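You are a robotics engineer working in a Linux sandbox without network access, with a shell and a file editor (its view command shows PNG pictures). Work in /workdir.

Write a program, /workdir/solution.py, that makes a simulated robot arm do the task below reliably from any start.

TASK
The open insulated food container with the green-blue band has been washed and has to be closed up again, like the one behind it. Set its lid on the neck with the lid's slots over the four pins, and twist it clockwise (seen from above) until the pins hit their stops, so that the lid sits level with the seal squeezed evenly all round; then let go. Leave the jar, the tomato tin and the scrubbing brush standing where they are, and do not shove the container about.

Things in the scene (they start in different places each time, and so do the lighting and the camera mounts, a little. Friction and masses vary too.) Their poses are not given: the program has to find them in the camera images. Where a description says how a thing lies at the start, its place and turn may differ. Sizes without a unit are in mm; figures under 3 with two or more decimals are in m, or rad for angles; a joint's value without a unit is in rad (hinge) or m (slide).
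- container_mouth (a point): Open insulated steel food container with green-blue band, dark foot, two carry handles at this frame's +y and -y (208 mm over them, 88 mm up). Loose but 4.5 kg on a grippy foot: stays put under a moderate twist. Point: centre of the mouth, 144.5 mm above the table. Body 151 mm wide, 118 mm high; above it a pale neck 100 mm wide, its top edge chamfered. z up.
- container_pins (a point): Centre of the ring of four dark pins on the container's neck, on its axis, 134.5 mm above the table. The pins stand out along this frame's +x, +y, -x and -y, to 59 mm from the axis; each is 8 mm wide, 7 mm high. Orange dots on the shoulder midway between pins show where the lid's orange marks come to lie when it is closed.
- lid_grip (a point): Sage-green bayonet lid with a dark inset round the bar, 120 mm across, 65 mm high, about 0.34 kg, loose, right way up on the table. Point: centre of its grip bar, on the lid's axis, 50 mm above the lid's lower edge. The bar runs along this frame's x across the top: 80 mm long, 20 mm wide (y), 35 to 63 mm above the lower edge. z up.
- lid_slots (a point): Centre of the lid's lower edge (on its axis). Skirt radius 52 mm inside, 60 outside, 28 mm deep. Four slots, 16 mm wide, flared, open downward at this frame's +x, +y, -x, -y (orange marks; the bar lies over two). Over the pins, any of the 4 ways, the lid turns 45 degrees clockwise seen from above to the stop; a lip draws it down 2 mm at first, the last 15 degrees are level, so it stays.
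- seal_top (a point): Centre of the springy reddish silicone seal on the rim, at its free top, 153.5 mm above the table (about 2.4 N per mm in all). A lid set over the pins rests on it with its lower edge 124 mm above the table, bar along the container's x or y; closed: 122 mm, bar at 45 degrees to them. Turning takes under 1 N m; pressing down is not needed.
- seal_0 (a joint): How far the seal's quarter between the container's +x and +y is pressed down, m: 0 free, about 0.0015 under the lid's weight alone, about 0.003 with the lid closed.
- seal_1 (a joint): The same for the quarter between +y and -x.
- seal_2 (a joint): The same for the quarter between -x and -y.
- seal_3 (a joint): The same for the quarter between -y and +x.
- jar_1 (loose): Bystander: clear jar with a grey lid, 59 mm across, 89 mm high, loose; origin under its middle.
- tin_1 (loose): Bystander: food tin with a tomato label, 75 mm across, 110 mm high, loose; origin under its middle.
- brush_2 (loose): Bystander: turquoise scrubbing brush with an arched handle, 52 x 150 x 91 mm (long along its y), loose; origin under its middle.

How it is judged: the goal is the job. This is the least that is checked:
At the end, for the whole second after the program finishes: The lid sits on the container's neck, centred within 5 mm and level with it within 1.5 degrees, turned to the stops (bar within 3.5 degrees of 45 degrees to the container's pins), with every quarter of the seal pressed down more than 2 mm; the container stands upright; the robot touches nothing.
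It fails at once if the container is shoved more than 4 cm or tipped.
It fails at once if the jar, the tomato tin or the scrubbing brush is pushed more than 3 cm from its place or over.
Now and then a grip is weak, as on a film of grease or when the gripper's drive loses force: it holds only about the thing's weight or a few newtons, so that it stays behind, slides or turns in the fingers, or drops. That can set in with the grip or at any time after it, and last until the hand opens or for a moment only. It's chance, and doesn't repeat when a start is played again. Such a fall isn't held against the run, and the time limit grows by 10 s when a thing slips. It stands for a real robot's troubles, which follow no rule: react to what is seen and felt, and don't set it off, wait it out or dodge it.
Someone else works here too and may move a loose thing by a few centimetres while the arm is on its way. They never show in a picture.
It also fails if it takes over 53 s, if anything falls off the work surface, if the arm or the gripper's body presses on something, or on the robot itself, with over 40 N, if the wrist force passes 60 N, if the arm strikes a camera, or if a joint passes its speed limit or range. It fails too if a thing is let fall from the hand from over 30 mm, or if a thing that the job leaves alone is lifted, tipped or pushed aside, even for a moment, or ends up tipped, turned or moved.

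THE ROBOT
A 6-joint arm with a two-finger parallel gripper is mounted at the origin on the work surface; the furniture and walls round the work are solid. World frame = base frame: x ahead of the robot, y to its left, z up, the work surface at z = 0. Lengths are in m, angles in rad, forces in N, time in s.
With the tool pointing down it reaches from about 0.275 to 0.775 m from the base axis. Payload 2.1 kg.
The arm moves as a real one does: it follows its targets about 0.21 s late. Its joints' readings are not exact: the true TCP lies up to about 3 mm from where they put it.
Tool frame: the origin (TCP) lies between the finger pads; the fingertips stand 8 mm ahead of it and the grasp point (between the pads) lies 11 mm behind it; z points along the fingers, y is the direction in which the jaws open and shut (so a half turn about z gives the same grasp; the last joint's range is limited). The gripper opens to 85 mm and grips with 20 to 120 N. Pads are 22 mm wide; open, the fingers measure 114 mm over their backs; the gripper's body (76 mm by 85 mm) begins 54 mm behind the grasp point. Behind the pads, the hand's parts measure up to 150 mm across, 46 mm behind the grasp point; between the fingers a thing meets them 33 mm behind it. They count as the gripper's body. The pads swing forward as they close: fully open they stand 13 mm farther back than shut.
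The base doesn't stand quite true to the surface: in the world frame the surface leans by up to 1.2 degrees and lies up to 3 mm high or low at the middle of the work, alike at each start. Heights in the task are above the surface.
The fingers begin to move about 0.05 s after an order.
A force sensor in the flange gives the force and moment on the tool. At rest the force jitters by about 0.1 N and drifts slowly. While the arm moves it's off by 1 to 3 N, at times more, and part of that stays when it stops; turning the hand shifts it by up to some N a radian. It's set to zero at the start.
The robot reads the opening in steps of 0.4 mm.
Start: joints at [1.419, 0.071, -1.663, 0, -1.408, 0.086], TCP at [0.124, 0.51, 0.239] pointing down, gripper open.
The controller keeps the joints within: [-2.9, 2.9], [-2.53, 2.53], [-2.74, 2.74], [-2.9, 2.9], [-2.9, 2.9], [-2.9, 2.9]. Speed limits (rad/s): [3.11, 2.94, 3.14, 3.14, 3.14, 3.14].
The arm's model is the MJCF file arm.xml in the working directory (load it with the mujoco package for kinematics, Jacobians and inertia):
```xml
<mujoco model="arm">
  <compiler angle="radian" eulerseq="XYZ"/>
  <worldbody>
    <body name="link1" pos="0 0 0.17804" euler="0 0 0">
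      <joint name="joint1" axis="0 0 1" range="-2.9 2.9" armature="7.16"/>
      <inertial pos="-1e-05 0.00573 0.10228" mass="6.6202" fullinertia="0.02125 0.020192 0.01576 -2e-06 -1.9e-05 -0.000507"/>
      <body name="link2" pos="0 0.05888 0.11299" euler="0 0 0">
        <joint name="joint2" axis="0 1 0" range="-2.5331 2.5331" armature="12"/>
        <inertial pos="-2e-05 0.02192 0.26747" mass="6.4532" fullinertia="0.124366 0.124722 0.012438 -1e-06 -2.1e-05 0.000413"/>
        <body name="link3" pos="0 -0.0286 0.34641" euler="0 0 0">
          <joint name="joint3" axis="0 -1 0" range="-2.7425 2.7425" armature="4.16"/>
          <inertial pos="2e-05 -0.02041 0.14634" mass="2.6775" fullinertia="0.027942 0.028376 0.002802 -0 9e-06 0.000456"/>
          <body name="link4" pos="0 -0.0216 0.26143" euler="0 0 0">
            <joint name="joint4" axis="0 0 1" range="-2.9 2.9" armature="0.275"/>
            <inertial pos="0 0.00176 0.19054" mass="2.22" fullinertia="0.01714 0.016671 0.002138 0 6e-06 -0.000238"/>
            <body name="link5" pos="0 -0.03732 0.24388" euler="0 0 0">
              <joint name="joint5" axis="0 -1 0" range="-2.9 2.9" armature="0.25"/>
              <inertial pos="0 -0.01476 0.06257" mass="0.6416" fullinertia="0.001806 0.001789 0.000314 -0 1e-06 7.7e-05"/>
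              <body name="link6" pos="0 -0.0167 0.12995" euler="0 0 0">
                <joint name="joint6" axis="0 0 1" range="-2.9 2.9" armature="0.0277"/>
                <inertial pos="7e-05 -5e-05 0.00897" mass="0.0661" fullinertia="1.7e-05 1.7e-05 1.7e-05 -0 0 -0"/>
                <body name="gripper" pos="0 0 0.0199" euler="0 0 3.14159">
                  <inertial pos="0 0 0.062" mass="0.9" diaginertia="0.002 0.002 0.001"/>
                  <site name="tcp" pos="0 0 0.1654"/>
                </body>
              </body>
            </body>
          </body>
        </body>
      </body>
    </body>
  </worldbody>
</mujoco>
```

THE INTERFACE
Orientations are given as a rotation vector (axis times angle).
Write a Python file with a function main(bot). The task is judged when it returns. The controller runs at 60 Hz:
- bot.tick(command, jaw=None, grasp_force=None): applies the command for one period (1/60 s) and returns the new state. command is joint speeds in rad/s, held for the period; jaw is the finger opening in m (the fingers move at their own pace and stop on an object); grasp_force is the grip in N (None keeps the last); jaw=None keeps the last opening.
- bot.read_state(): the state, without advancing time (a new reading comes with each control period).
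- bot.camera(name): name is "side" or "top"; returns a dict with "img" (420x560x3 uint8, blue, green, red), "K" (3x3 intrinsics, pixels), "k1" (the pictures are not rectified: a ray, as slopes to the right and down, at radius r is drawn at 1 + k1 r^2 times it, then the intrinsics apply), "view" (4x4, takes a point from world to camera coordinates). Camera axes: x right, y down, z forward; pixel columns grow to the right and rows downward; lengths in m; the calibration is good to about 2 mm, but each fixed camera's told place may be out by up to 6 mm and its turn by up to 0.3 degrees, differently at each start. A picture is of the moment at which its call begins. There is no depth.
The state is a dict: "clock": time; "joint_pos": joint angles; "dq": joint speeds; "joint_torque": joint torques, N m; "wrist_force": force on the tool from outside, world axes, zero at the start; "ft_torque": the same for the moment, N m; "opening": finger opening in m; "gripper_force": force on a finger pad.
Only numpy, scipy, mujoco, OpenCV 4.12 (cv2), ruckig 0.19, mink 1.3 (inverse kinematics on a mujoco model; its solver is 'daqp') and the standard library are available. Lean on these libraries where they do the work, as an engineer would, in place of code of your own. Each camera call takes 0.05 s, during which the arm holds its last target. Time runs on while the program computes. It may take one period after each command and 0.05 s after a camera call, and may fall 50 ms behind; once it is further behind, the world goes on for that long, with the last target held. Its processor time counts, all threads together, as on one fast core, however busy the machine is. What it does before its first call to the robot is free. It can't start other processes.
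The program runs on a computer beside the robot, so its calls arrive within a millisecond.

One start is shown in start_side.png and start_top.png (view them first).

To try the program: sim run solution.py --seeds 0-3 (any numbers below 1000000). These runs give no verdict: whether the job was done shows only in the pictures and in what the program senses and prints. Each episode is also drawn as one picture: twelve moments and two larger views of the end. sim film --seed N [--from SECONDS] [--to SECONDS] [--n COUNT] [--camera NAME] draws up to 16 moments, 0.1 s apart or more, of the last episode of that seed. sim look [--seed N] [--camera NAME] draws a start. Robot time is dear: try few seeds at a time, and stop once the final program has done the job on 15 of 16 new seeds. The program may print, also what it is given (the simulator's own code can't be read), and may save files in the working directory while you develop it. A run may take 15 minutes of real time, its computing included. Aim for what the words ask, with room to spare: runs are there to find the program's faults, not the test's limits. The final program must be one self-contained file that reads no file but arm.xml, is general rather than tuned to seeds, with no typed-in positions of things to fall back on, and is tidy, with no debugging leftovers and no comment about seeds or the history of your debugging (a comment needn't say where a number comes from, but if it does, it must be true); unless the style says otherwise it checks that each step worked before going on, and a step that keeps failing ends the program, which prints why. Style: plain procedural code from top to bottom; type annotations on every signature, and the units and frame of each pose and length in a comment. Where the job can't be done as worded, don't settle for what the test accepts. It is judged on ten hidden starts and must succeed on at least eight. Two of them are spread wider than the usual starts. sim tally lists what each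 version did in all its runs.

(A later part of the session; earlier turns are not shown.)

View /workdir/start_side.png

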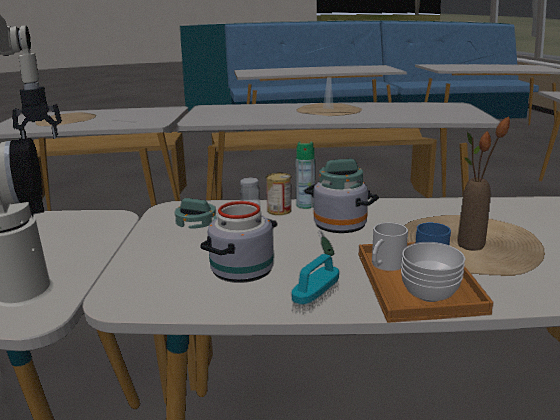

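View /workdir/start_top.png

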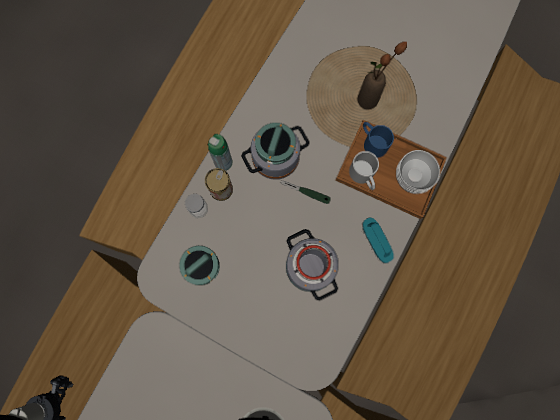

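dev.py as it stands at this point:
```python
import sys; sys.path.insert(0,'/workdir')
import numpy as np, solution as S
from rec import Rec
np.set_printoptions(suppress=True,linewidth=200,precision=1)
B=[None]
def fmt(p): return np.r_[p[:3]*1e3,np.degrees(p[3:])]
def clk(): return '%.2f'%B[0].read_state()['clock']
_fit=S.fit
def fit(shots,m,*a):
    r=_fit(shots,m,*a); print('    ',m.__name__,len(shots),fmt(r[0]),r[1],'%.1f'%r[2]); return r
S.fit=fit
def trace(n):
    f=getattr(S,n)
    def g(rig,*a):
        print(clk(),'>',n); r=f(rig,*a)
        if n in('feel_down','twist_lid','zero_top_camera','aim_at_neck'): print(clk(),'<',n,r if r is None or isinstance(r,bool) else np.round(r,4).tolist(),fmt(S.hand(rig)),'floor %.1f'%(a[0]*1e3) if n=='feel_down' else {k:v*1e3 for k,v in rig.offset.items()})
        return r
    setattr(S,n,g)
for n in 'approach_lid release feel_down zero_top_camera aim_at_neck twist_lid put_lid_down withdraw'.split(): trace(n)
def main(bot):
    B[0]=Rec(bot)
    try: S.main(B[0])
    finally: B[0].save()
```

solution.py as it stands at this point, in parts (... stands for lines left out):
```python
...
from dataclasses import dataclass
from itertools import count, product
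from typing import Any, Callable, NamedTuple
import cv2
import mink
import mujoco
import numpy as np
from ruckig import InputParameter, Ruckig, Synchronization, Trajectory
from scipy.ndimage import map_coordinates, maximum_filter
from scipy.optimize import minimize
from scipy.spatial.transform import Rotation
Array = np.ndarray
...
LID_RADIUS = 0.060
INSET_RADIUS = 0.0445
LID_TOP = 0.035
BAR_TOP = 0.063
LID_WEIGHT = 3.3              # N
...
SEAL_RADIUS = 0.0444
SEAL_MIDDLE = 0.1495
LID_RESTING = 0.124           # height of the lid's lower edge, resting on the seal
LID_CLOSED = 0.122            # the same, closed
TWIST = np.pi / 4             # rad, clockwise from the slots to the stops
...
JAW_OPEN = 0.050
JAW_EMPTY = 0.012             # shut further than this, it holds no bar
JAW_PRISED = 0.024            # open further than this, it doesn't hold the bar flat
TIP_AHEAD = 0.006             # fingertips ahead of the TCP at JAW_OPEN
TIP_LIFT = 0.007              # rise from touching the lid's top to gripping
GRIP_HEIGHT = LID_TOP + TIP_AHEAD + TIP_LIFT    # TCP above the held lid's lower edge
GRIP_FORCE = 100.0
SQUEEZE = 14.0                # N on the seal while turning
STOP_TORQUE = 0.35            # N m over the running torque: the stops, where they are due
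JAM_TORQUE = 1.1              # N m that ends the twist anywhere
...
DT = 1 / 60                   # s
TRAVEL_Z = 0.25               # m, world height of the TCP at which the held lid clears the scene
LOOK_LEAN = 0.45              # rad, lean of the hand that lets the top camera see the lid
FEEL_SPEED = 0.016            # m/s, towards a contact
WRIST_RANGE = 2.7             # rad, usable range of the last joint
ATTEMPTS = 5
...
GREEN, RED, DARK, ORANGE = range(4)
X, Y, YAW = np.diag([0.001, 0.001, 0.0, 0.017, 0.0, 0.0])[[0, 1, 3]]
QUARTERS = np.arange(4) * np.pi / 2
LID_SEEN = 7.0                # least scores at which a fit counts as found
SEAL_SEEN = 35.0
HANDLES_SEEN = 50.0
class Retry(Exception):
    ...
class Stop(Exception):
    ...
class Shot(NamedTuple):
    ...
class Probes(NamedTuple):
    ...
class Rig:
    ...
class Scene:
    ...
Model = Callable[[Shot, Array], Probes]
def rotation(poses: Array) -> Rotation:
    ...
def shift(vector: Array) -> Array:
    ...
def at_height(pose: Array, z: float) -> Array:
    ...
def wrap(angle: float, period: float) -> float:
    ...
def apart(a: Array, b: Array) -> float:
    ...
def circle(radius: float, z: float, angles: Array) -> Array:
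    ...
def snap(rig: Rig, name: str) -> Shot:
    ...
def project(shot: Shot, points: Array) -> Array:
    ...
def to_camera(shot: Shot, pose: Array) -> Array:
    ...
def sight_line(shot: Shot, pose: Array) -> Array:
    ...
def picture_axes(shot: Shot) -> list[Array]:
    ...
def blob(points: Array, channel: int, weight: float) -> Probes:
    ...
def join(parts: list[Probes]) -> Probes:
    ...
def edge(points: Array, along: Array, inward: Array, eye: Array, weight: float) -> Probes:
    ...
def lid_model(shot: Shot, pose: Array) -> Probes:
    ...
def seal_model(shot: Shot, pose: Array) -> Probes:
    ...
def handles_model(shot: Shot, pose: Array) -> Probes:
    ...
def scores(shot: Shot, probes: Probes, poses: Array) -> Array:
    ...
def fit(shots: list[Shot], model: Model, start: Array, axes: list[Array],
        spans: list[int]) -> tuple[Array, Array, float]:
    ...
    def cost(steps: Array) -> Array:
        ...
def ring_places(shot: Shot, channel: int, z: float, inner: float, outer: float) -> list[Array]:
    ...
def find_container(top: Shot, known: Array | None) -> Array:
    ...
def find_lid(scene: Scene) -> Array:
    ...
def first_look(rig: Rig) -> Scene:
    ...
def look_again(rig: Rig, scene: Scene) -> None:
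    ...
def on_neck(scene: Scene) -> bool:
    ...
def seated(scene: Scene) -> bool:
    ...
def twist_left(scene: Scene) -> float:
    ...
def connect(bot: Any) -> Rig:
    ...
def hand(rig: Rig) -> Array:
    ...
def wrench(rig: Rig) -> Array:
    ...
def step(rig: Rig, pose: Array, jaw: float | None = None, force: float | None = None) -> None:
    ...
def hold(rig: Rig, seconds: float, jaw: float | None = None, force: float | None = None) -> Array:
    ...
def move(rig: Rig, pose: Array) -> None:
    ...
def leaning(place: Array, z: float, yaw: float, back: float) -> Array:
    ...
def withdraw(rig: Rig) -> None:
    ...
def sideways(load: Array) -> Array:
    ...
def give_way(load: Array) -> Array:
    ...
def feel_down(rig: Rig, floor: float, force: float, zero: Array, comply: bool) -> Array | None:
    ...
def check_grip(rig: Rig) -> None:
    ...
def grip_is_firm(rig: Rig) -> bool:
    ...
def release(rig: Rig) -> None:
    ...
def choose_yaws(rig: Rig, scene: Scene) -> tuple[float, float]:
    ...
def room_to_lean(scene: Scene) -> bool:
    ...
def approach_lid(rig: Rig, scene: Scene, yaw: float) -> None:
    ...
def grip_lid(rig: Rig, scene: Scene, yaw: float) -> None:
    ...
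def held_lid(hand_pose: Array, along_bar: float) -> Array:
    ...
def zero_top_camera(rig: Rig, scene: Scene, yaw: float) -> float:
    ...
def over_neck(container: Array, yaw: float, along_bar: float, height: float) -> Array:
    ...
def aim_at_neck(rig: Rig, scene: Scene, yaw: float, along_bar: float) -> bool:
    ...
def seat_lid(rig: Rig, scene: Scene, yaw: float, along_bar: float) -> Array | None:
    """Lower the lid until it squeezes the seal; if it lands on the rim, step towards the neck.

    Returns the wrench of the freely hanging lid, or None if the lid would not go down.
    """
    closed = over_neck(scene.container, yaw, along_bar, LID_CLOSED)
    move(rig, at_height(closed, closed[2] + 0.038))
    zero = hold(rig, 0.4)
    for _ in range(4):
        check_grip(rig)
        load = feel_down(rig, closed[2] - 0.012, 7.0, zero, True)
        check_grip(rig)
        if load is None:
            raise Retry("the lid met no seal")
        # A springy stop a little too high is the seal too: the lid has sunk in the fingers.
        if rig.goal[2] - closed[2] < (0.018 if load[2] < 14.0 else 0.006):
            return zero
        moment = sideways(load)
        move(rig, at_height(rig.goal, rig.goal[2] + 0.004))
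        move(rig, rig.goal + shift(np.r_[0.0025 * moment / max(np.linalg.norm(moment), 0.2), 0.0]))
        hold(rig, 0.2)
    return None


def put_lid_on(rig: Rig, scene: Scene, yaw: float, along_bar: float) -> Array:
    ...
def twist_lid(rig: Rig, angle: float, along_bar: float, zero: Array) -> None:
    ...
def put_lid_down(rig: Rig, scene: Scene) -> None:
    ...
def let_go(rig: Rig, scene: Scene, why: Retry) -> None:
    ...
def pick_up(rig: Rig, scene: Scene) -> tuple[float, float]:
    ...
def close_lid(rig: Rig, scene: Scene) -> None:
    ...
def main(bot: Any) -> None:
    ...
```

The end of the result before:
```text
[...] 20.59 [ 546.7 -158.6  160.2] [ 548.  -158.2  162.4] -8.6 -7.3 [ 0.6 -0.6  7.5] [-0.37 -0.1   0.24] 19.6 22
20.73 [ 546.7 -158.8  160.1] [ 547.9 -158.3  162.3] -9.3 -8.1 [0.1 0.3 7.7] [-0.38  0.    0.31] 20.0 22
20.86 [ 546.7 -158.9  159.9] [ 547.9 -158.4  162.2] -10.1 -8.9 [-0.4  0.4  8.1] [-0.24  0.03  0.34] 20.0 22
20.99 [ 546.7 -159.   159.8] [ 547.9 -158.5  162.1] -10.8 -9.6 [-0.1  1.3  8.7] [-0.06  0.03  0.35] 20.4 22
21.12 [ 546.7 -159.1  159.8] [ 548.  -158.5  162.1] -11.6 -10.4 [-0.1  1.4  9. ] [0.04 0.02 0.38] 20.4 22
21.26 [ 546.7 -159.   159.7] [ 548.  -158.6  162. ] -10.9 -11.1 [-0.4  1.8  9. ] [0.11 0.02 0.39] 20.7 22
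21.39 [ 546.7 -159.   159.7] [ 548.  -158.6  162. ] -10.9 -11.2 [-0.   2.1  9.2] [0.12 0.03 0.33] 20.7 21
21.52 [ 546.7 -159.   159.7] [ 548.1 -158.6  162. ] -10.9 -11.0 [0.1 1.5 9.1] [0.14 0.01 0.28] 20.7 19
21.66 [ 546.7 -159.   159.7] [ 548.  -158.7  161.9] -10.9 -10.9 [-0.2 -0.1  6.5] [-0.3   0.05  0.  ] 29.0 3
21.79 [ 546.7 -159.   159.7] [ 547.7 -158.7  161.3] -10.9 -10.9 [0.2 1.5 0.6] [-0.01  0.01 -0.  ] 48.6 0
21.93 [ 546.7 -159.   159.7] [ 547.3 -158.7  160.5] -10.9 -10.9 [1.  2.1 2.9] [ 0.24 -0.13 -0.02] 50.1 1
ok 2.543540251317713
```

```bash
cd /workdir; sed -i 's/(0.018 if load\[2\] < 14.0 else 0.006)/(0.013 if load[2] < 12.0 else 0.006)/' solution.py; awk 'length>100{print FILENAME": "FNR}' solution.py; sed -n '1,115p;235,760p' solution.py
```

```text
solution.py: 305
solution.py: 660
"""Put the bayonet lid on the open food container and twist it shut.

The cameras are out by more than the lid's play on the neck, so each is zeroed on the lid in
the hand before the container's neck is aimed at. The wrist sensor guides every contact.

Units are m, rad, s, N and N m. A pose is [x, y, z, yaw, lean_x, lean_y] in the world frame: a
turn by yaw about z, then by the rotation vector (lean_x, lean_y, 0). The lid's pose is that of
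the centre of its lower edge (x along the bar), the container's that of the centre of its foot
(x along a pin), the hand's that of the TCP (lean 0: pointing down; yaw: the tool's x axis).
"""
from dataclasses import dataclass
from itertools import count, product
from typing import Any, Callable, NamedTuple

import cv2
import mink
import mujoco
import numpy as np
from ruckig import InputParameter, Ruckig, Synchronization, Trajectory
from scipy.ndimage import map_coordinates, maximum_filter
from scipy.optimize import minimize
from scipy.spatial.transform import Rotation

Array = np.ndarray

# The lid, in its own frame (m).
LID_RADIUS = 0.060
INSET_RADIUS = 0.0445
LID_TOP = 0.035
BAR_TOP = 0.063
LID_WEIGHT = 3.3              # N
# The container, in its own frame (m).
SEAL_RADIUS = 0.0444
SEAL_MIDDLE = 0.1495
LID_RESTING = 0.124           # height of the lid's lower edge, resting on the seal
LID_CLOSED = 0.122            # the same, closed
TWIST = np.pi / 4             # rad, clockwise from the slots to the stops

# The hand (m, N).
JAW_OPEN = 0.050
JAW_EMPTY = 0.012             # shut further than this, it holds no bar
JAW_PRISED = 0.024            # open further than this, it doesn't hold the bar flat
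TIP_AHEAD = 0.006             # fingertips ahead of the TCP at JAW_OPEN
TIP_LIFT = 0.007              # rise from touching the lid's top to gripping
GRIP_HEIGHT = LID_TOP + TIP_AHEAD + TIP_LIFT    # TCP above the held lid's lower edge
GRIP_FORCE = 100.0
SQUEEZE = 14.0                # N on the seal while turning
STOP_TORQUE = 0.35            # N m over the running torque: the stops, where they are due
JAM_TORQUE = 1.1              # N m that ends the twist anywhere

# Motion.
DT = 1 / 60                   # s
TRAVEL_Z = 0.25               # m, world height of the TCP at which the held lid clears the scene
LOOK_LEAN = 0.45              # rad, lean of the hand that lets the top camera see the lid
FEEL_SPEED = 0.016            # m/s, towards a contact
WRIST_RANGE = 2.7             # rad, usable range of the last joint
ATTEMPTS = 5

# Colour maps of a picture, and unit steps of a pose that move a thing's rim by about 1 mm.
GREEN, RED, DARK, ORANGE = range(4)
X, Y, YAW = np.diag([0.001, 0.001, 0.0, 0.017, 0.0, 0.0])[[0, 1, 3]]
QUARTERS = np.arange(4) * np.pi / 2
LID_SEEN = 7.0                # least scores at which a fit counts as found
SEAL_SEEN = 35.0
HANDLES_SEEN = 50.0


class Retry(Exception):
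    """A step did not work; the job can be taken up again after a fresh look."""


class Stop(Exception):
    """The job cannot go on."""


class Shot(NamedTuple):
    maps: Array               # GREEN, RED, DARK and ORANGE maps of the picture
    intrinsics: Array
    k1: float
    view: Array               # world to camera
    offset: Array             # the rig's entry for this camera (shared, so it stays current)


class Probes(NamedTuple):
    """A thing's look: its score is the weighted sum of colour map values at these points."""
    points: Array             # m, in the thing's frame
    channels: Array
    weights: Array


@dataclass
class Rig:
    bot: Any
    state: dict
    goal: Array               # commanded hand pose
    commanded: mink.Configuration
    measured: mink.Configuration
    task: mink.FrameTask
    offset: dict[str, Array]  # m, world: where each camera shows a point less where it is


@dataclass
class Scene:
    container: Array          # pose
    top: Shot                 # the pictures in which the container was found
    side: Shot
    lid: Array | None = None  # pose
    spot: Array | None = None  # pose in which the lid last lay on the table


Model = Callable[[Shot, Array], Probes]


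# ---------------------------------------------------------------- geometry

    grips = np.array(list(product(np.linspace(-0.024, 0.024, 7), [-0.098, 0.098], [0.088])))
    legs = np.array(list(product([-0.032, 0.032], [-0.088, -0.082, 0.082, 0.088], [0.088])))
    return join([blob(grips, DARK, 0.5), blob(grips * [1, 1.12, 1], DARK, -0.5),
                 blob(legs, DARK, 0.5), blob(legs * [1.4, 1, 1], DARK, -0.5),
                 blob(circle(0.066, 0.114, QUARTERS + TWIST), ORANGE, 0.5)])


def scores(shot: Shot, probes: Probes, poses: Array) -> Array:
    """How well the picture shows the thing at each of several poses."""
    points = probes.points @ rotation(poses).as_matrix().transpose(0, 2, 1) + poses[:, None, :3]
    pixels = project(shot, points)
    channels = np.broadcast_to(probes.channels, pixels.shape[:2])
    return map_coordinates(shot.maps, [channels, pixels[..., 1], pixels[..., 0]], order=1) \
        @ probes.weights


def fit(shots: list[Shot], model: Model, start: Array, axes: list[Array],
        spans: list[int]) -> tuple[Array, Array, float]:
    """Best pose start + steps @ axes: a grid over +-spans steps, then a local search.

    Returns the pose, the steps and the mean score.
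    """
    basis = np.array(axes)

    def cost(steps: Array) -> Array:
        poses = start + np.atleast_2d(steps) @ basis
        return -np.mean([scores(shot, probes, poses) for shot, probes in views], axis=0).squeeze()

    views = [(shot, model(shot, start)) for shot in shots]
    grid = np.array(list(product(*(np.arange(-span, span + 1, 3.0) for span in spans))))
    steps = grid[np.argmin(cost(grid))]
    views = [(shot, model(shot, start + steps @ basis)) for shot in shots]
    simplex = steps + 1.5 * np.eye(len(axes) + 1, len(axes), -1)
    best = minimize(cost, steps, method="Nelder-Mead",
                    options={"initial_simplex": simplex, "xatol": 0.1, "fatol": 0.01})
    return start + best.x @ basis, best.x, -float(best.fun)


def ring_places(shot: Shot, channel: int, z: float, inner: float, outer: float) -> list[Array]:
    """Poses at world z = 0 under the likeliest level rings of a colour at height z (m)."""
    cell = 0.003
    x, y = np.mgrid[0.15:0.95:cell, -0.55:0.55:cell]
    pixels = project(shot, np.dstack([x, y, np.full_like(x, z)])).astype(np.float32)
    plan = cv2.remap(shot.maps[channel], pixels, None, cv2.INTER_LINEAR)
    radius = cell * np.hypot(*np.mgrid[-25:26, -25:26])
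    ring = (radius > inner) & (radius < outer)
    beside = (radius > inner - 0.012) & (radius < outer + 0.012) & ~ring
    match = cv2.filter2D(plan, -1, ring / ring.sum() - beside / beside.sum())
    peaks = np.flatnonzero(match == maximum_filter(match, 25))
    return [np.array([x.flat[i], y.flat[i], 0, 0, 0, 0])
            for i in peaks[np.argsort(-match.flat[peaks])[:3]]]


def find_container(top: Shot, known: Array | None) -> Array:
    """The open container's pose, by its seal; with the lid on, by its handles near a known pose."""
    places = ring_places(top, RED, SEAL_MIDDLE, SEAL_RADIUS - 0.005, SEAL_RADIUS + 0.005)
    pose = places[0] if known is None else at_height(places[0], known[2])
    pose, _, score = fit([top], seal_model, pose, [X, Y], [3, 3])
    if score > SEAL_SEEN and (known is None or apart(pose, known) < 0.1):
        pose, _, score = fit([top], handles_model, pose, [YAW], [93])
    elif known is not None:
        pose, _, score = fit([top], handles_model, known, [X, Y, YAW], [30, 30, 9])
    else:
        raise Stop("no open container is in sight")
    if score < HANDLES_SEEN:
        raise Stop("the container's handles are not in sight")
    return pose


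def find_lid(scene: Scene) -> Array:
    """The lid's pose, on the table or on the open container (its apparent size gives its height)."""
    top = scene.top
    for place in ring_places(top, GREEN, LID_TOP, INSET_RADIUS, LID_RADIUS):
        rise = sight_line(top, place)
        over_neck = place + (scene.container[2] + LID_RESTING) * rise
        on_neck = apart(over_neck, scene.container) < 0.06
        pose = over_neck if on_neck else place
        pose, _, _ = fit([top], lid_model, pose, [X, Y, YAW], [3, 3, 93])
        sized, _, score = fit([top], lid_model, pose, [X, Y, YAW, 0.02 * rise], [0, 0, 0, 6])
        if score > LID_SEEN and on_neck:
            axes = [picture_axes(scene.side)[0], 0.001 * rise]
            return pose + fit([scene.side], lid_model, pose, axes, [9, 30])[1][1] * axes[1]
        if score > LID_SEEN and sized[2] < LID_RESTING / 2:
            return pose
    raise Stop("the lid is nowhere to be seen lying right way up")


def first_look(rig: Rig) -> Scene:
    """Find the container and the lid, and make the side camera agree with the top one."""
    top, side = snap(rig, "top"), snap(rig, "side")
    scene = Scene(find_container(top, None), top, side)
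    seen, _, score = fit([side], seal_model, scene.container, picture_axes(side), [24, 24])
    if score < SEAL_SEEN:
        raise Stop("the side camera does not see the seal")
    rig.offset["side"] += seen[:3] - scene.container[:3]
    scene.lid = find_lid(scene)
    return scene


def look_again(rig: Rig, scene: Scene) -> None:
    """Take new pictures, with the arm out of the way, and find the container in them."""
    scene.top, scene.side = snap(rig, "top"), snap(rig, "side")
    scene.container = find_container(scene.top, scene.container)


def on_neck(scene: Scene) -> bool:
    return scene.lid[2] - scene.container[2] > LID_RESTING / 2


def seated(scene: Scene) -> bool:
    """Whether the lid is seen down on the seal, so with the pins in its slots."""
    return (apart(scene.lid, scene.container) < 0.005
            and abs(scene.lid[2] - scene.container[2] - LID_CLOSED) < 0.007)


def twist_left(scene: Scene) -> float:
    """Clockwise turn (rad) that the seated lid is seen to lack."""
    return wrap(scene.lid[3] - scene.container[3] + TWIST / 2, np.pi / 2) + TWIST / 2


# ---------------------------------------------------------------- motion

def connect(bot: Any) -> Rig:
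    model = mujoco.MjModel.from_xml_path("arm.xml")
    state = bot.read_state()
    commanded = mink.Configuration(model, np.asarray(state["joint_pos"]))
    tcp = commanded.get_transform_frame_to_world("tcp", "site").as_matrix()
    goal = np.r_[tcp[:3, 3], np.arctan2(tcp[1, 0], tcp[0, 0]), 0.0, 0.0]
    return Rig(bot, state, goal, commanded, mink.Configuration(model),
               mink.FrameTask("tcp", "site", 1.0, 0.3), {"top": np.zeros(3), "side": np.zeros(3)})


def hand(rig: Rig) -> Array:
    """The hand's pose: position and yaw as the joints read, lean as commanded."""
    rig.measured.update(np.asarray(rig.state["joint_pos"]))
    tcp = rig.measured.get_transform_frame_to_world("tcp", "site").as_matrix()
    x_axis = rotation(rig.goal).inv().apply(tcp[:3, 0])
    return np.r_[tcp[:3, 3], rig.goal[3] + np.arctan2(x_axis[1], x_axis[0]), rig.goal[4:]]


def wrench(rig: Rig) -> Array:
    """Force (N) and moment about the flange (N m) on the tool, world axes."""
    return np.r_[rig.state["wrist_force"], rig.state["ft_torque"]]


def step(rig: Rig, pose: Array, jaw: float | None = None, force: float | None = None) -> None:
    """Command a hand pose, and optionally an opening (m) and grip (N), for one period."""
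    attitude = mink.SO3.from_matrix(rotation(pose).as_matrix() @ np.diag([1.0, -1.0, -1.0]))
    rig.task.set_target(mink.SE3.from_rotation_and_translation(attitude, pose[:3]))
    speeds = mink.solve_ik(rig.commanded, [rig.task], DT, "daqp", damping=1e-6)
    speeds /= max(1.0, np.abs(speeds).max() / 2.4)
    rig.commanded.integrate_inplace(speeds, DT)
    rig.goal = pose
    rig.state = rig.bot.tick(speeds, jaw, force)


def hold(rig: Rig, seconds: float, jaw: float | None = None, force: float | None = None) -> Array:
    """Keep the hand's goal for a while; returns the mean wrench over the last 0.1 s."""
    readings = []
    for _ in range(round(seconds / DT)):
        step(rig, rig.goal, jaw, force)
        readings.append(wrench(rig))
    return np.mean(readings[-6:], axis=0)


def move(rig: Rig, pose: Array) -> None:
    """Move the hand to a pose, swinging round the base (radius and bearing change evenly)."""
    plan = InputParameter(6)
    plan.current_position, plan.target_position = (
        [np.hypot(p[0], p[1]), np.arctan2(p[1], p[0]), *p[2:]] for p in (rig.goal, pose))
    plan.max_velocity = [0.35, 0.9, 0.3, 1.7, 0.9, 0.9]
    plan.max_acceleration = [1.0, 2.0, 1.2, 4.5, 2.5, 2.5]
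    plan.max_jerk = [6.0, 12.0, 8.0, 25.0, 15.0, 15.0]
    plan.synchronization = Synchronization.Phase
    path = Trajectory(6)
    Ruckig(6).calculate(plan, path)
    for time in np.arange(DT, path.duration + DT, DT):
        radius, bearing, *rest = path.at_time(min(time, path.duration))[0]
        step(rig, np.r_[radius * np.cos(bearing), radius * np.sin(bearing), rest])


def leaning(place: Array, z: float, yaw: float, back: float) -> Array:
    """Hand pose at height z and `back` (m) short of a place, the wrist leaning to the base."""
    out = place[:2] / np.linalg.norm(place[:2])
    return np.r_[place[:2] - back * out, z, yaw, LOOK_LEAN * out[1], -LOOK_LEAN * out[0]]


def withdraw(rig: Rig) -> None:
    """Rise, then swing to the left of the work, out of both cameras' way."""
    move(rig, np.r_[rig.goal[:2], max(TRAVEL_Z, rig.goal[2]), rig.goal[3], 0.0, 0.0])
    bearing = 1.0             # rad about the base, at a radius of 0.42 m
    yaw = np.clip(rig.goal[3], bearing - WRIST_RANGE, bearing + WRIST_RANGE)
    move(rig, np.r_[circle(0.42, TRAVEL_Z, np.array([bearing]))[0], yaw, 0.0, 0.0])
    hold(rig, 0.2)


def sideways(load: Array) -> Array:
    """Horizontal world direction, sized in N m, in which a load's moment says to give way."""
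    return np.array([-load[4], load[3]])


def give_way(load: Array) -> Array:
    """One period's change of pose that eases a sideways load on the lid's skirt."""
    moment = sideways(load)
    excess = max(0.0, np.linalg.norm(moment) - 0.15)
    speed = min(0.003 * excess, 0.006)      # m/s
    return shift(np.r_[moment / (np.linalg.norm(moment) + 1e-9) * speed * DT, 0.0])


def feel_down(rig: Rig, floor: float, force: float, zero: Array, comply: bool) -> Array | None:
    """Sink until the wrist feels `force` (N) over the wrench `zero`, and stop at that height.

    Returns the largest load felt, or None if the TCP reached world height `floor` (m) first.
    """
    while (load := wrench(rig) - zero)[2] < force:
        if rig.goal[2] < floor:
            return None
        step(rig, rig.goal - shift(np.array([0, 0, FEEL_SPEED * DT])) + comply * give_way(load))
    stop = at_height(rig.goal, hand(rig)[2])
    loads = [load]
    for _ in range(12):
        step(rig, stop)
        loads.append(wrench(rig) - zero)
    return loads[np.argmax(np.array(loads)[:, 2])]


def check_grip(rig: Rig) -> None:
    if rig.state["opening"] < JAW_EMPTY:
        raise Retry("the lid is not in the fingers")
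    if rig.state["opening"] > JAW_PRISED:
        raise Retry("the bar does not lie flat between the fingers")


def grip_is_firm(rig: Rig) -> bool:
    return rig.state["gripper_force"] > GRIP_FORCE / 2


def release(rig: Rig) -> None:
    hold(rig, 0.5, JAW_OPEN)
    if rig.state["opening"] < JAW_OPEN - 0.01:
        raise Stop("the fingers do not open")


# ---------------------------------------------------------------- the steps of the job

def choose_yaws(rig: Rig, scene: Scene) -> tuple[float, float]:
    """Hand yaws (rad) for gripping the bar and for setting the slots over the pins.

    From the table they differ by about 45 degrees at least, and by 60 where the wrist's range
    allows it: zero_top_camera needs that turn.
    """
    lid, container = scene.lid, scene.container
    wrist = np.array([-WRIST_RANGE, WRIST_RANGE])
    places = np.arctan2(container[1], container[0]) + wrist + [TWIST + 0.1, 0.0]
    grips = places if on_neck(scene) else np.arctan2(lid[1], lid[0]) + wrist
    options = []
    for grip, place in product(lid[3] + np.pi * np.arange(-3, 4),
                               container[3] + np.pi / 2 * np.arange(-6, 7)):
        alike = 0.0 if on_neck(scene) else np.cos(place - grip)
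        if grips[0] < grip < grips[1] and places[0] < place < places[1] and alike < 0.72:
            cost = abs(grip - rig.goal[3]) + 2 * abs(place - grip) + 50 * max(0.0, alike - 0.5)
            options.append((cost, grip, place))
    return min(options)[1:]


def room_to_lean(scene: Scene) -> bool:
    """Whether the hand can lean low over the lid, clear of the container and of the arm's base."""
    return apart(scene.lid, scene.container) > 0.18 and np.linalg.norm(scene.lid[:2]) > 0.43


def approach_lid(rig: Rig, scene: Scene, yaw: float) -> None:
    """Bring the open hand near the lid, leaning, and find the lid again: it may have been moved."""
    step(rig, rig.goal, JAW_OPEN)
    look = leaning(scene.lid, 0.16 if room_to_lean(scene) else TRAVEL_Z, yaw, 0.04)
    if apart(rig.goal, look) > 0.1:
        move(rig, at_height(look, TRAVEL_Z))
    else:
        move(rig, at_height(rig.goal, look[2]))
    move(rig, look)
    hold(rig, 0.3)
    top = snap(rig, "top")
    lid, _, _ = fit([top], lid_model, scene.lid, [X, Y], [60, 60])
    lid, _, score = fit([top], lid_model, lid, [X, Y, YAW], [3, 3, 45])
    if score < LID_SEEN:
        raise Retry("the lid is no longer where it was")
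    scene.lid = lid


def grip_lid(rig: Rig, scene: Scene, yaw: float) -> None:
    """Feel for the lid's top with the fingertips, rise a little and grip the bar."""
    lid = scene.lid
    yaw += wrap(lid[3] - yaw, np.pi)
    move(rig, np.r_[lid[:2], lid[2] + BAR_TOP + TIP_AHEAD + 0.012, yaw, 0.0, 0.0])
    touch = lid[2] + LID_TOP + TIP_AHEAD    # m, world height of the TCP
    if feel_down(rig, touch - 0.03, 4.5, hold(rig, 0.4), False) is None:
        raise Retry("the fingertips did not meet the lid")
    if rig.goal[2] > touch + 0.016:
        raise Retry("the fingertips met something above the lid's top")
    move(rig, at_height(rig.goal, rig.goal[2] + TIP_LIFT))
    hold(rig, 0.15)
    if not on_neck(scene):
        scene.spot = at_height(rig.goal, rig.goal[2] - GRIP_HEIGHT)
    for _ in range(3):
        hold(rig, 0.6, 0.0, GRIP_FORCE)
        check_grip(rig)
        if grip_is_firm(rig):
            return
        print("The grip feels weak: gripping again.")
        release(rig)
    raise Retry("the fingers do not grip firmly")


def held_lid(hand_pose: Array, along_bar: float) -> Array:
    """The held lid's pose; its axis lies `along_bar` (m) from the TCP on the tool's x axis."""
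    return hand_pose + shift(rotation(hand_pose).apply([along_bar, 0.0, -GRIP_HEIGHT]))


def zero_top_camera(rig: Rig, scene: Scene, yaw: float) -> float:
    """Lift the lid, turn it to `yaw` and look at it, to learn the top camera's offset.

    The offset's part along the bar is also by how much the grip is off centre. That part turns
    with the hand while the offset itself stays, so one picture gives both. Returns the distance
    (m) of the lid's axis from the TCP on the tool's x axis.
    """
    gripped = hand(rig)
    bar = rotation(gripped).apply([1.0, 0.0, 0.0])
    centre = scene.lid + sight_line(scene.top, scene.lid) * (scene.spot[2] - scene.lid[2])
    along_bar = (centre - gripped)[:3] @ bar
    z = gripped[2] + 0.1 if room_to_lean(scene) else TRAVEL_Z
    for pose in (at_height(rig.goal, z), leaning(gripped, z, yaw, 0.012)):
        move(rig, pose)
        check_grip(rig)
        if not grip_is_firm(rig):
            raise Retry("the grip has gone weak")
    hold(rig, 0.4)
    shown = hand(rig)
    turned_bar = rotation(shown).apply([1.0, 0.0, 0.0])
    axes = [axis - shift((axis[:3] @ bar) * turned_bar) for axis in (X, Y)]
    _, steps, score = fit([snap(rig, "top")], lid_model, held_lid(shown, along_bar), axes, [21, 21])
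    error = np.r_[0.001 * steps, 0.0]
    if score < LID_SEEN or np.linalg.norm(rig.offset["top"] + error) > 0.02:
        raise Retry("the lid does not hang in the hand as it was gripped")
    rig.offset["top"] += error
    rig.offset["side"] += error
    scene.container = scene.container - shift(error)
    return along_bar - error @ bar


def over_neck(container: Array, yaw: float, along_bar: float, height: float) -> Array:
    """Hand pose that holds the lid's lower edge `height` (m) over the container's foot, slots
    over the pins, at the fitting yaw nearest to `yaw`."""
    lid = np.r_[container[:2], container[2] + height, yaw + wrap(container[3] - yaw, np.pi / 2),
                0.0, 0.0]
    return 2 * lid - held_lid(lid, along_bar)


def aim_at_neck(rig: Rig, scene: Scene, yaw: float, along_bar: float) -> bool:
    """Hold the lid over the neck, zero the side camera on it and locate the seal with both
    cameras. Returns False if the container has been moved since it was last looked at."""
    pose = over_neck(scene.container, yaw, along_bar, 0.0)
    move(rig, np.r_[rig.goal[:2], TRAVEL_Z, rig.goal[3], 0.0, 0.0])
    move(rig, at_height(pose, TRAVEL_Z))
    hold(rig, 0.4)
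    check_grip(rig)
    side = snap(rig, "side")
    lid = held_lid(hand(rig), along_bar)
    axes = picture_axes(side)
    pitch = np.r_[0.0, 0.0, 0.0, 0.0, -np.sin(lid[3]), np.cos(lid[3])] * 0.017
    seen, steps, score = fit([side], lid_model, lid, axes + [pitch], [18, 24, 12])
    if score < LID_SEEN or np.linalg.norm(seen[4:]) > np.radians(6):
        raise Retry("the lid has slipped in the fingers")
    rig.offset["side"] += seen[:3] - lid[:3]
    before, _, _ = fit([scene.side], seal_model, scene.container, axes, [24, 36])
    _, steps, score = fit([side], seal_model, before, axes, [6, 6])
    if score < SEAL_SEEN or np.linalg.norm(steps) > 1.5:
        return False
    axes[1] = 0.001 * sight_line(scene.top, scene.container)
    scene.container = fit([scene.side], seal_model, scene.container, axes, [24, 36])[0]
    return True


def seat_lid(rig: Rig, scene: Scene, yaw: float, along_bar: float) -> Array | None:
    """Lower the lid until it squeezes the seal; if it lands on the rim, step towards the neck.

    Returns the wrench of the freely hanging lid, or None if the lid would not go down.
    """
    closed = over_neck(scene.container, yaw, along_bar, LID_CLOSED)
    move(rig, at_height(closed, closed[2] + 0.038))
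    zero = hold(rig, 0.4)
    for _ in range(4):
        check_grip(rig)
        load = feel_down(rig, closed[2] - 0.012, 7.0, zero, True)
        check_grip(rig)
        if load is None:
            raise Retry("the lid met no seal")
        # A springy stop a little too high is the seal too: the lid has sunk in the fingers.
        if rig.goal[2] - closed[2] < (0.013 if load[2] < 12.0 else 0.006):
            return zero
        moment = sideways(load)
        move(rig, at_height(rig.goal, rig.goal[2] + 0.004))
        move(rig, rig.goal + shift(np.r_[0.0025 * moment / max(np.linalg.norm(moment), 0.2), 0.0]))
        hold(rig, 0.2)
    return None


def put_lid_on(rig: Rig, scene: Scene, yaw: float, along_bar: float) -> Array:
    """Seat the held lid on the neck; returns the wrench of the freely hanging lid."""
    for _ in range(3):
        if aim_at_neck(rig, scene, yaw, along_bar):
            zero = seat_lid(rig, scene, yaw, along_bar)
            if zero is not None:
                return zero
        withdraw(rig)
        look_again(rig, scene)
    raise Retry("the lid would not go over the neck")


def twist_lid(rig: Rig, angle: float, along_bar: float, zero: Array) -> None:
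    """Turn the seated lid clockwise about its own axis to the stops, due after `angle` (rad).

    The seal is kept squeezed so that the lips pass under the pins without dragging the container.
    """
    lid = held_lid(rig.goal, along_bar)
    due = lid[3] - angle
    speed = 0.0               # rad/s
    running = 0.1             # N m, follows the friction and the sensor's drift until near the stops
    for tick in count():
        load = wrench(rig) - zero
        left = hand(rig)[3] - due
        if left > np.radians(6):
            running += 0.1 * (load[5] - running)
        elif load[5] > running + STOP_TORQUE:
            break
        if load[5] > JAM_TORQUE:
            print("The lid jammed.")
            break
        if left < -np.radians(4) or not JAW_EMPTY < rig.state["opening"] < JAW_PRISED:
            print("The twist ended without the stops being felt.")
            break
        if tick * DT > 0.5:
            speed = min(speed + 2.0 * DT, np.clip(3.0 * (lid[3] - due), 0.1, 0.45))
        lid = lid + give_way(load)
        lid[2] += DT * np.clip(0.0004 * (load[2] - SQUEEZE), -0.003, 0.003)
        lid[3] -= speed * DT
        step(rig, 2 * lid - held_lid(lid, along_bar))
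    lid[3] = hand(rig)[3]
    step(rig, 2 * lid - held_lid(lid, along_bar))
    hold(rig, 0.3)


def put_lid_down(rig: Rig, scene: Scene) -> None:
    """Set the held lid back on the table, where it last lay."""
    above = at_height(scene.spot, scene.spot[2] + GRIP_HEIGHT + 0.04)
    if apart(rig.goal, above) > 0.03:
        move(rig, np.r_[rig.goal[:2], TRAVEL_Z, rig.goal[3], 0.0, 0.0])
        move(rig, at_height(above, TRAVEL_Z))
    move(rig, at_height(above, rig.goal[2]))
    if rig.state["opening"] < JAW_EMPTY:
        return
    move(rig, at_height(above, min(above[2], rig.goal[2])))
    zero = hold(rig, 0.4)
    if rig.state["opening"] > JAW_EMPTY:
        feel_down(rig, scene.spot[2] + GRIP_HEIGHT - 0.015, 4.5, zero, False)


def let_go(rig: Rig, scene: Scene, why: Retry) -> None:
    """After a failed step, leave the lid supported and the hand open."""
    print(f"Trying again: {why}.")
    if JAW_EMPTY < rig.state["opening"] < JAW_OPEN - 0.005 and not seated(scene):
        put_lid_down(rig, scene)
    release(rig)


def pick_up(rig: Rig, scene: Scene) -> tuple[float, float]:
    """Take hold of the lid. Returns the hand's yaw (rad) for setting it over the pins, and the
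    distance (m) of the lid's axis from the TCP on the tool's x axis."""
    if not 0.29 < np.linalg.norm(scene.lid[:2]) < 0.76:
        raise Stop("the lid is out of reach")
    for _ in range(3):
        grip_yaw, place_yaw = choose_yaws(rig, scene)
        approach_lid(rig, scene, grip_yaw)
        try:
            grip_lid(rig, scene, grip_yaw)
            return place_yaw, 0.0 if on_neck(scene) else zero_top_camera(rig, scene, place_yaw)
        except Retry as why:
            let_go(rig, scene, why)
    raise Retry("the lid could not be picked up")


def close_lid(rig: Rig, scene: Scene) -> None:
    """Take the lid from wherever it lies to the stops, and let go."""
    yaw, along_bar = pick_up(rig, scene)
    if seated(scene):
        hanging = hold(rig, 0.1) - np.r_[0.0, 0.0, LID_WEIGHT, 0.0, 0.0, 0.0]
        twist_lid(rig, twist_left(scene), along_bar, hanging)
    else:
        twist_lid(rig, TWIST, along_bar, put_lid_on(rig, scene, yaw, along_bar))
    release(rig)


def main(bot: Any) -> None:
    rig = connect(bot)
    try:
        scene = first_look(rig)
        for _ in range(ATTEMPTS):
            try:
                close_lid(rig, scene)
            except Retry as why:
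                let_go(rig, scene, why)
            withdraw(rig)
            look_again(rig, scene)
            scene.lid = find_lid(scene)
            if seated(scene) and abs(twist_left(scene)) < np.radians(2.5):
                print(f"The lid is closed: turned {np.degrees(TWIST - twist_left(scene)):.1f} deg, "
                      f"{1000 * apart(scene.lid, scene.container):.1f} mm off centre, "
                      f"lower edge {1000 * (scene.lid[2] - scene.container[2]):.1f} mm up.")
                return
        raise Stop(f"the lid is not closed after {ATTEMPTS} attempts")
    except Stop as why:
        print(f"Stopped: {why}.")
```

```bash
cd /workdir; python - <<'E'
import re
s=open('solution.py').read()
def R(a,b):
    global s
    assert s.count(a)==1,a
    s=s.replace(a,b)
s=re.sub(r'fit\(\[(top|side|scene\.side|snap\(rig, "top"\))\],',r'fit(\1,',s)
R("def fit(shots: list[Shot],","def fit(shot: Shot,")
R("the steps and the mean score","the steps and the score")
R("""    def cost(steps: Array) -> Array:
        poses = start + np.atleast_2d(steps) @ basis
        return -np.mean([scores(shot, probes, poses) for shot, probes in views], axis=0).squeeze()

    views = [(shot, model(shot, start)) for shot in shots]
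""","""    def cost(steps: Array, probes: Probes) -> Array:
        return -scores(shot, probes, start + np.atleast_2d(steps) @ basis).squeeze()

""")
R("""    steps = grid[np.argmin(cost(grid))]
    views = [(shot, model(shot, start + steps @ basis)) for shot in shots]
""","""    steps = grid[np.argmin(cost(grid, model(shot, start)))]
""")
R("""minimize(cost, steps, method""","""minimize(cost, steps, args=(model(shot, start + steps @ basis),), method""")
R("""        over_neck = place + (scene.container[2] + LID_RESTING) * rise
        on_neck = apart(over_neck, scene.container) < 0.06
        pose = over_neck if on_neck else place
""","""        raised = place + (scene.container[2] + LID_RESTING) * rise
        at_container = apart(raised, scene.container) < 0.06
        pose = raised if at_container else place
""")
R("score > LID_SEEN and on_neck:","score > LID_SEEN and at_container:")
R('''"""The lid's pose, on the table or on the open container (its apparent size gives its height)."""''','''"""The lid's pose, on the table or on the open container.

    The other container's lid is told apart by its apparent size, which shows how high it lies.
    """''')
R("# N m, follows the friction and the sensor's drift until near the stops","# N m, follows friction and sensor drift until near the stops")
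R('''    if not 0.29 < np.linalg.norm(scene.lid[:2]) < 0.76:''','''    if not 0.29 < np.linalg.norm(scene.lid[:2]) < 0.76:    # m from the base's axis''')
R("    cell = 0.003\n","    cell = 0.003              # m, of a plan view of the work area in world x and y\n")
R("""    before, _, _ = fit(scene.side""","""    # The seal must show where it did when the top camera saw it; then the top camera's sight line
    # and the side picture fix its place.
    before, _, _ = fit(scene.side""")
R("""    speeds /= max(1.0, np.abs(speeds).max() / 2.4)""","""    speeds /= max(1.0, np.abs(speeds).max() / JOINT_SPEED)""")
R("ATTEMPTS = 5","JOINT_SPEED = 2.4             # rad/s, at most\nATTEMPTS = 5")
R("""    plan.max_velocity =""","""    # Radius (m), bearing (rad), height (m), yaw and leans (rad), per s, s^2 and s^3.
    plan.max_velocity =""")
R("""    spot: Array | None = None  # pose in which the lid last lay on the table""","""    spot: Array | None = None  # pose on the table under the last grip of the lid""")
open('solution.py','w').write(s)
E
sed -i 's/,len(shots)//' dev.py; awk 'length>100{print FNR}' solution.py; sim run solution.py --seeds 16 ; sim run solution.py --seeds 100-107
```

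```text
seed 16: ran (26.96 s, 0.17 s of it while the program computed)
  peaks (forces smoothed over 0.04 s; joint_speed as a share of its limit): {'wrist_N': 25.87, 'joint_speed': 0.55}; upsets: ['lid was moved 20 mm at 1.7 s']
  printed:
    The lid is closed: turned 43.9 deg, 1.3 mm off centre, lower edge 121.0 mm up.
seed 16 drawn, picture: /workdir/pics/film_31_16.png
1 run
seed 100: ran (41.96 s, 0.14 s of it while the program computed)
  peaks (forces smoothed over 0.04 s; joint_speed as a share of its limit): {'wrist_N': 20.62, 'joint_speed': 0.5}
  printed:
    Trying again: the lid does not hang in the hand as it was gripped.
    The lid is closed: turned 43.4 deg, 0.9 mm off centre, lower edge 121.5 mm up.
seed 101: ran (33.9 s, 0.17 s of it while the program computed)
  peaks (forces smoothed over 0.04 s; joint_speed as a share of its limit): {'wrist_N': 26.49, 'joint_speed': 0.47}
  printed:
    Trying again: the lid is not in the fingers.
    The lid is closed: turned 44.1 deg, 2.2 mm off centre, lower edge 121.5 mm up.
seed 102: ran (25.58 s, 0.1 s of it while the program computed)
  peaks (forces smoothed over 0.04 s; joint_speed as a share of its limit): {'wrist_N': 23.72, 'joint_speed': 0.46}; upsets: ['lid was moved 26 mm at 2.8 s']
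  printed:
    The lid is closed: turned 43.6 deg, 1.0 mm off centre, lower edge 122.1 mm up.
seed 103: ran (26.09 s, 0.11 s of it while the program computed)
  peaks (forces smoothed over 0.04 s; joint_speed as a share of its limit): {'wrist_N': 26.51, 'joint_speed': 0.48}; upsets: ['lid was moved 18 mm at 1.4 s']
  printed:
    The lid is closed: turned 45.2 deg, 1.2 mm off centre, lower edge 120.1 mm up.
seed 104: ran (26.63 s, 0.07 s of it while the program computed)
  peaks (forces smoothed over 0.04 s; joint_speed as a share of its limit): {'wrist_N': 28.25, 'joint_speed': 0.56}
  printed:
    The lid is closed: turned 45.1 deg, 2.2 mm off centre, lower edge 120.9 mm up.
seed 105: ran (25.87 s, 0.21 s of it while the program computed)
  peaks (forces smoothed over 0.04 s; joint_speed as a share of its limit): {'wrist_N': 24.99, 'joint_speed': 0.56}; upsets: ['lid was moved 29 mm at 3.1 s']
  printed:
    The lid is closed: turned 43.2 deg, 0.9 mm off centre, lower edge 121.1 mm up.
seed 106: ran (25.4 s, 0.05 s of it while the program computed)
  peaks (forces smoothed over 0.04 s; joint_speed as a share of its limit): {'wrist_N': 20.92, 'joint_speed': 0.55}
  printed:
    The lid is closed: turned 43.9 deg, 1.0 mm off centre, lower edge 122.0 mm up.
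seed 107: ran (25.92 s, 0.14 s of it while the program computed)
  peaks (forces smoothed over 0.04 s; joint_speed as a share of its limit): {'wrist_N': 24.81, 'joint_speed': 0.45}
  printed:
    The lid is closed: turned 44.0 deg, 2.8 mm off centre, lower edge 121.9 mm up.
seed 100 drawn, picture: /workdir/pics/film_39_100.png
seed 101 drawn, picture: /workdir/pics/film_39_101.png
seed 102 drawn, picture: /workdir/pics/film_39_102.png
seed 103 drawn, picture: /workdir/pics/film_39_103.png
seed 104 drawn, picture: /workdir/pics/film_39_104.png
seed 105 drawn, picture: /workdir/pics/film_39_105.png
seed 106 drawn, picture: /workdir/pics/film_39_106.png
seed 107 drawn, picture: /workdir/pics/film_39_107.png
8 run
```

```bash
cd /workdir; python - <<'E'
s=open('solution.py').read()
def R(a,b):
    global s
    assert s.count(a)==1,a
    s=s.replace(a,b)
R("""    lid[3] = hand(rig)[3]
    step(rig, 2 * lid - held_lid(lid, along_bar))
    hold(rig, 0.3)
""","""    # One pin meets its stop first: keep a light twist on and give way, so the others follow.
    lid[3] = hand(rig)[3]
    for _ in range(round(1.5 / DT)):
        load = wrench(rig) - zero
        lid = lid + give_way(load)
        lid[3] -= DT * np.clip(0.1 * (running + SETTLE_TORQUE - load[5]), -0.05, 0.03)
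        step(rig, 2 * lid - held_lid(lid, along_bar))
""")
R("JAM_TORQUE = 1.1 ","SETTLE_TORQUE = 0.28          # N m over the running torque, held against the stops\nJAM_TORQUE = 1.1 ")
open('solution.py','w').write(s)
E
sim film --seed 100 --from 8 --to 13.5 --n 12 --camera top; sim run dev.py --seeds 100; sim run dev.py --seeds 105 | tail -14
```

```text
picture: /workdir/pics/part_2_100.png
seed 100: ran (44.33 s, 0.32 s of it while the program computed)
  peaks (forces smoothed over 0.04 s; joint_speed as a share of its limit): {'wrist_N': 20.63, 'joint_speed': 0.5}
  printed:
         seal_model [445.  117.2   0.    0.    0.    0. ] [1.  1.2] 78.8
         handles_model [445.  117.2   0.   70.6   0.    0. ] [72.5] 121.7
         seal_model [440.3 120.6   2.3  70.6   0.    0. ] [-5.8 -2.3] 79.6
         lid_model [602.2 -89.9   0.   77.6   0.    0. ] [-0.8  1.1 79.6] 20.7
         lid_model [601.8 -89.8   2.1  77.6   0.    0. ] [-0.   0.   0.   0.1] 20.7
    0.10 > approach_lid
         lid_model [602.2 -90.    0.   77.6   0.    0. ] [-0.  -0.2] 16.6
         lid_model [602.2 -90.    0.   77.6   0.    0. ] [0. 0. 0.] 16.6
    4.95 > feel_down
    8.03 < feel_down [-1.987, 0.4805, 21.3615, 0.388, 1.0093, -0.0228] [602.6 -90.1  38.6  77.6  -0.    0. ] floor 11.0
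    9.10 > zero_top_camera
         lid_model [599.9 -99.3  98.2 160.5  -3.8 -25.5] [ -1.6 -11.5] 6.8
    Trying again: the lid does not hang in the hand as it was gripped.
    11.72 > put_lid_down
    14.17 > feel_down
    17.02 < feel_down [1.8087, -1.5481, 11.27, -0.1569, 0.2446, 0.016] [602.9 -90.2  46.3  77.6  -0.    0. ] floor 30.6
    17.02 > release
    17.52 > approach_lid
         lid_model [602.9 -90.3   0.   77.6   0.    0. ] [ 0.7 -0.3] 16.2
         lid_model [602.9 -90.3   0.   77.8   0.    0. ] [-0.   0.   0.2] 16.2
    21.19 > feel_down
    24.27 < feel_down [-1.9202, 1.6285, 22.0547, 0.3812, 0.9917, -0.0181] [603.3 -90.4  38.6  77.8  -0.   -0. ] floor 11.0
    The grip feels weak: gripping again.
    25.34 > release
    26.44 > zero_top_camera
         lid_model [600.8 -99.9  98.4 160.5  -3.8 -25.5] [ -1.6 -11.8] 7.1
    29.06 < zero_top_camera 0.0118 [591.8 -88.8 146.7 160.5  -3.8 -25.5] {'top': array([ -1.6, -11.8,   0. ]), 'side': array([-6.3, -8.4,  2.3])}
    29.06 > aim_at_neck
         lid_model [447.1 127.2 198.9 160.5   0.3   0.8] [ 0.6  3.2 -0.9] 16.2
         seal_model [446.7 130.2   3.   70.6   0.    0. ] [-0.6 -3.2] 79.6
         seal_model [446.7 130.2   3.   70.6   0.    0. ] [0.1 0. ] 79.7
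         seal_model [446.3 128.6   3.6  70.6   0.    0. ] [-0.1  3.6] 79.5
    31.71 < aim_at_neck True [458.3 124.4 249.9 160.5  -0.   -0. ] {'top': array([ -1.6, -11.8,   0. ]), 'side': array([-6.4, -9.6, -0.7])}
    32.66 > feel_down
    35.49 < feel_down [-0.3993, 0.5892, 9.2722, 0.1342, 0.1969, 0.0042] [457.9 124.8 172.3 160.6   0.    0. ] floor 161.6
    35.49 > twist_lid
    39.94 < twist_lid None [451.1 116.8 170.3 115.6   0.    0. ] {'top': array([ -1.6, -11.8,   0. ]), 'side': array([-6.4, -9.6, -0.7])}
    39.94 > release
    40.44 > withdraw
         seal_model [ 864.2 -261.7    3.6    0.     0.     0. ] [9.2 0.3] 9.0
         handles_model [445.2 128.7   3.6  69.6   0.    0. ] [-1.1  0.1 -1. ] 117.9
         lid_model [878.2 -28.6   0.   -5.    0.    0. ] [ 2.2 -0.6 -5.1] 11.4
         lid_model [835.6 -29.9 118.6  -5.    0.    0. ] [-2.   0.9  0.   5.9] 20.6
         lid_model [446.  128.2 127.6 -64.4   0.    0. ] [ -1.7   2.  -66.2] 20.9
         lid_model [446.3 128.7 123.2 -64.5   0.    0. ] [-0.  -0.1 -0.1 -0.2] 20.9
         lid_model [446.1 128.6 124.8 -64.4   0.    0. ] [-0.2 -2.8] 19.5
    The lid is closed: turned 44.0 deg, 1.0 mm off centre, lower edge 121.2 mm up.
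    /workdir/data/run_550224.pkl
seed 100 drawn, picture: /workdir/pics/film_40_100.png
1 run
    22.75 < twist_lid None [533.4 184.5 169.3 -83.5  -0.   -0. ] {'top': array([4.4, 7. , 0. ]), 'side': array([ 5.7,  4.3, -4.9])}
    22.75 > release
    23.25 > withdraw
         seal_model [ 865.2 -264.2    2.5    0.     0.     0. ] [10.2  0.8] 12.3
         handles_model [534.7 192.1   2.5  51.1   0.    0. ] [ 1.8 -1.5 -0.1] 128.9
         lid_model [860.4 -35.7   0.  -54.6   0.    0. ] [  2.4   1.3 -56.1] 13.2
         lid_model [823.3 -38.3 110.  -55.8   0.    0. ] [-2.2 -2.1 -1.1  5.5] 22.7
         lid_model [534.9 191.6 126.5 -83.1   0.    0. ] [ -2.5  -1.8 -85.3] 23.2
         lid_model [535.8 193.  119.  -83.    0.    0. ] [ 0.1  0.1  0.1 -0.4] 23.3
         lid_model [532.4 193.5 123.9 -83.1   0.    0. ] [-3.1 -2.7] 18.0
    The lid is closed: turned 44.2 deg, 0.5 mm off centre, lower edge 121.3 mm up.
    /workdir/data/run_800300.pkl
seed 105 drawn, picture: /workdir/pics/film_41_105.png
1 run
```

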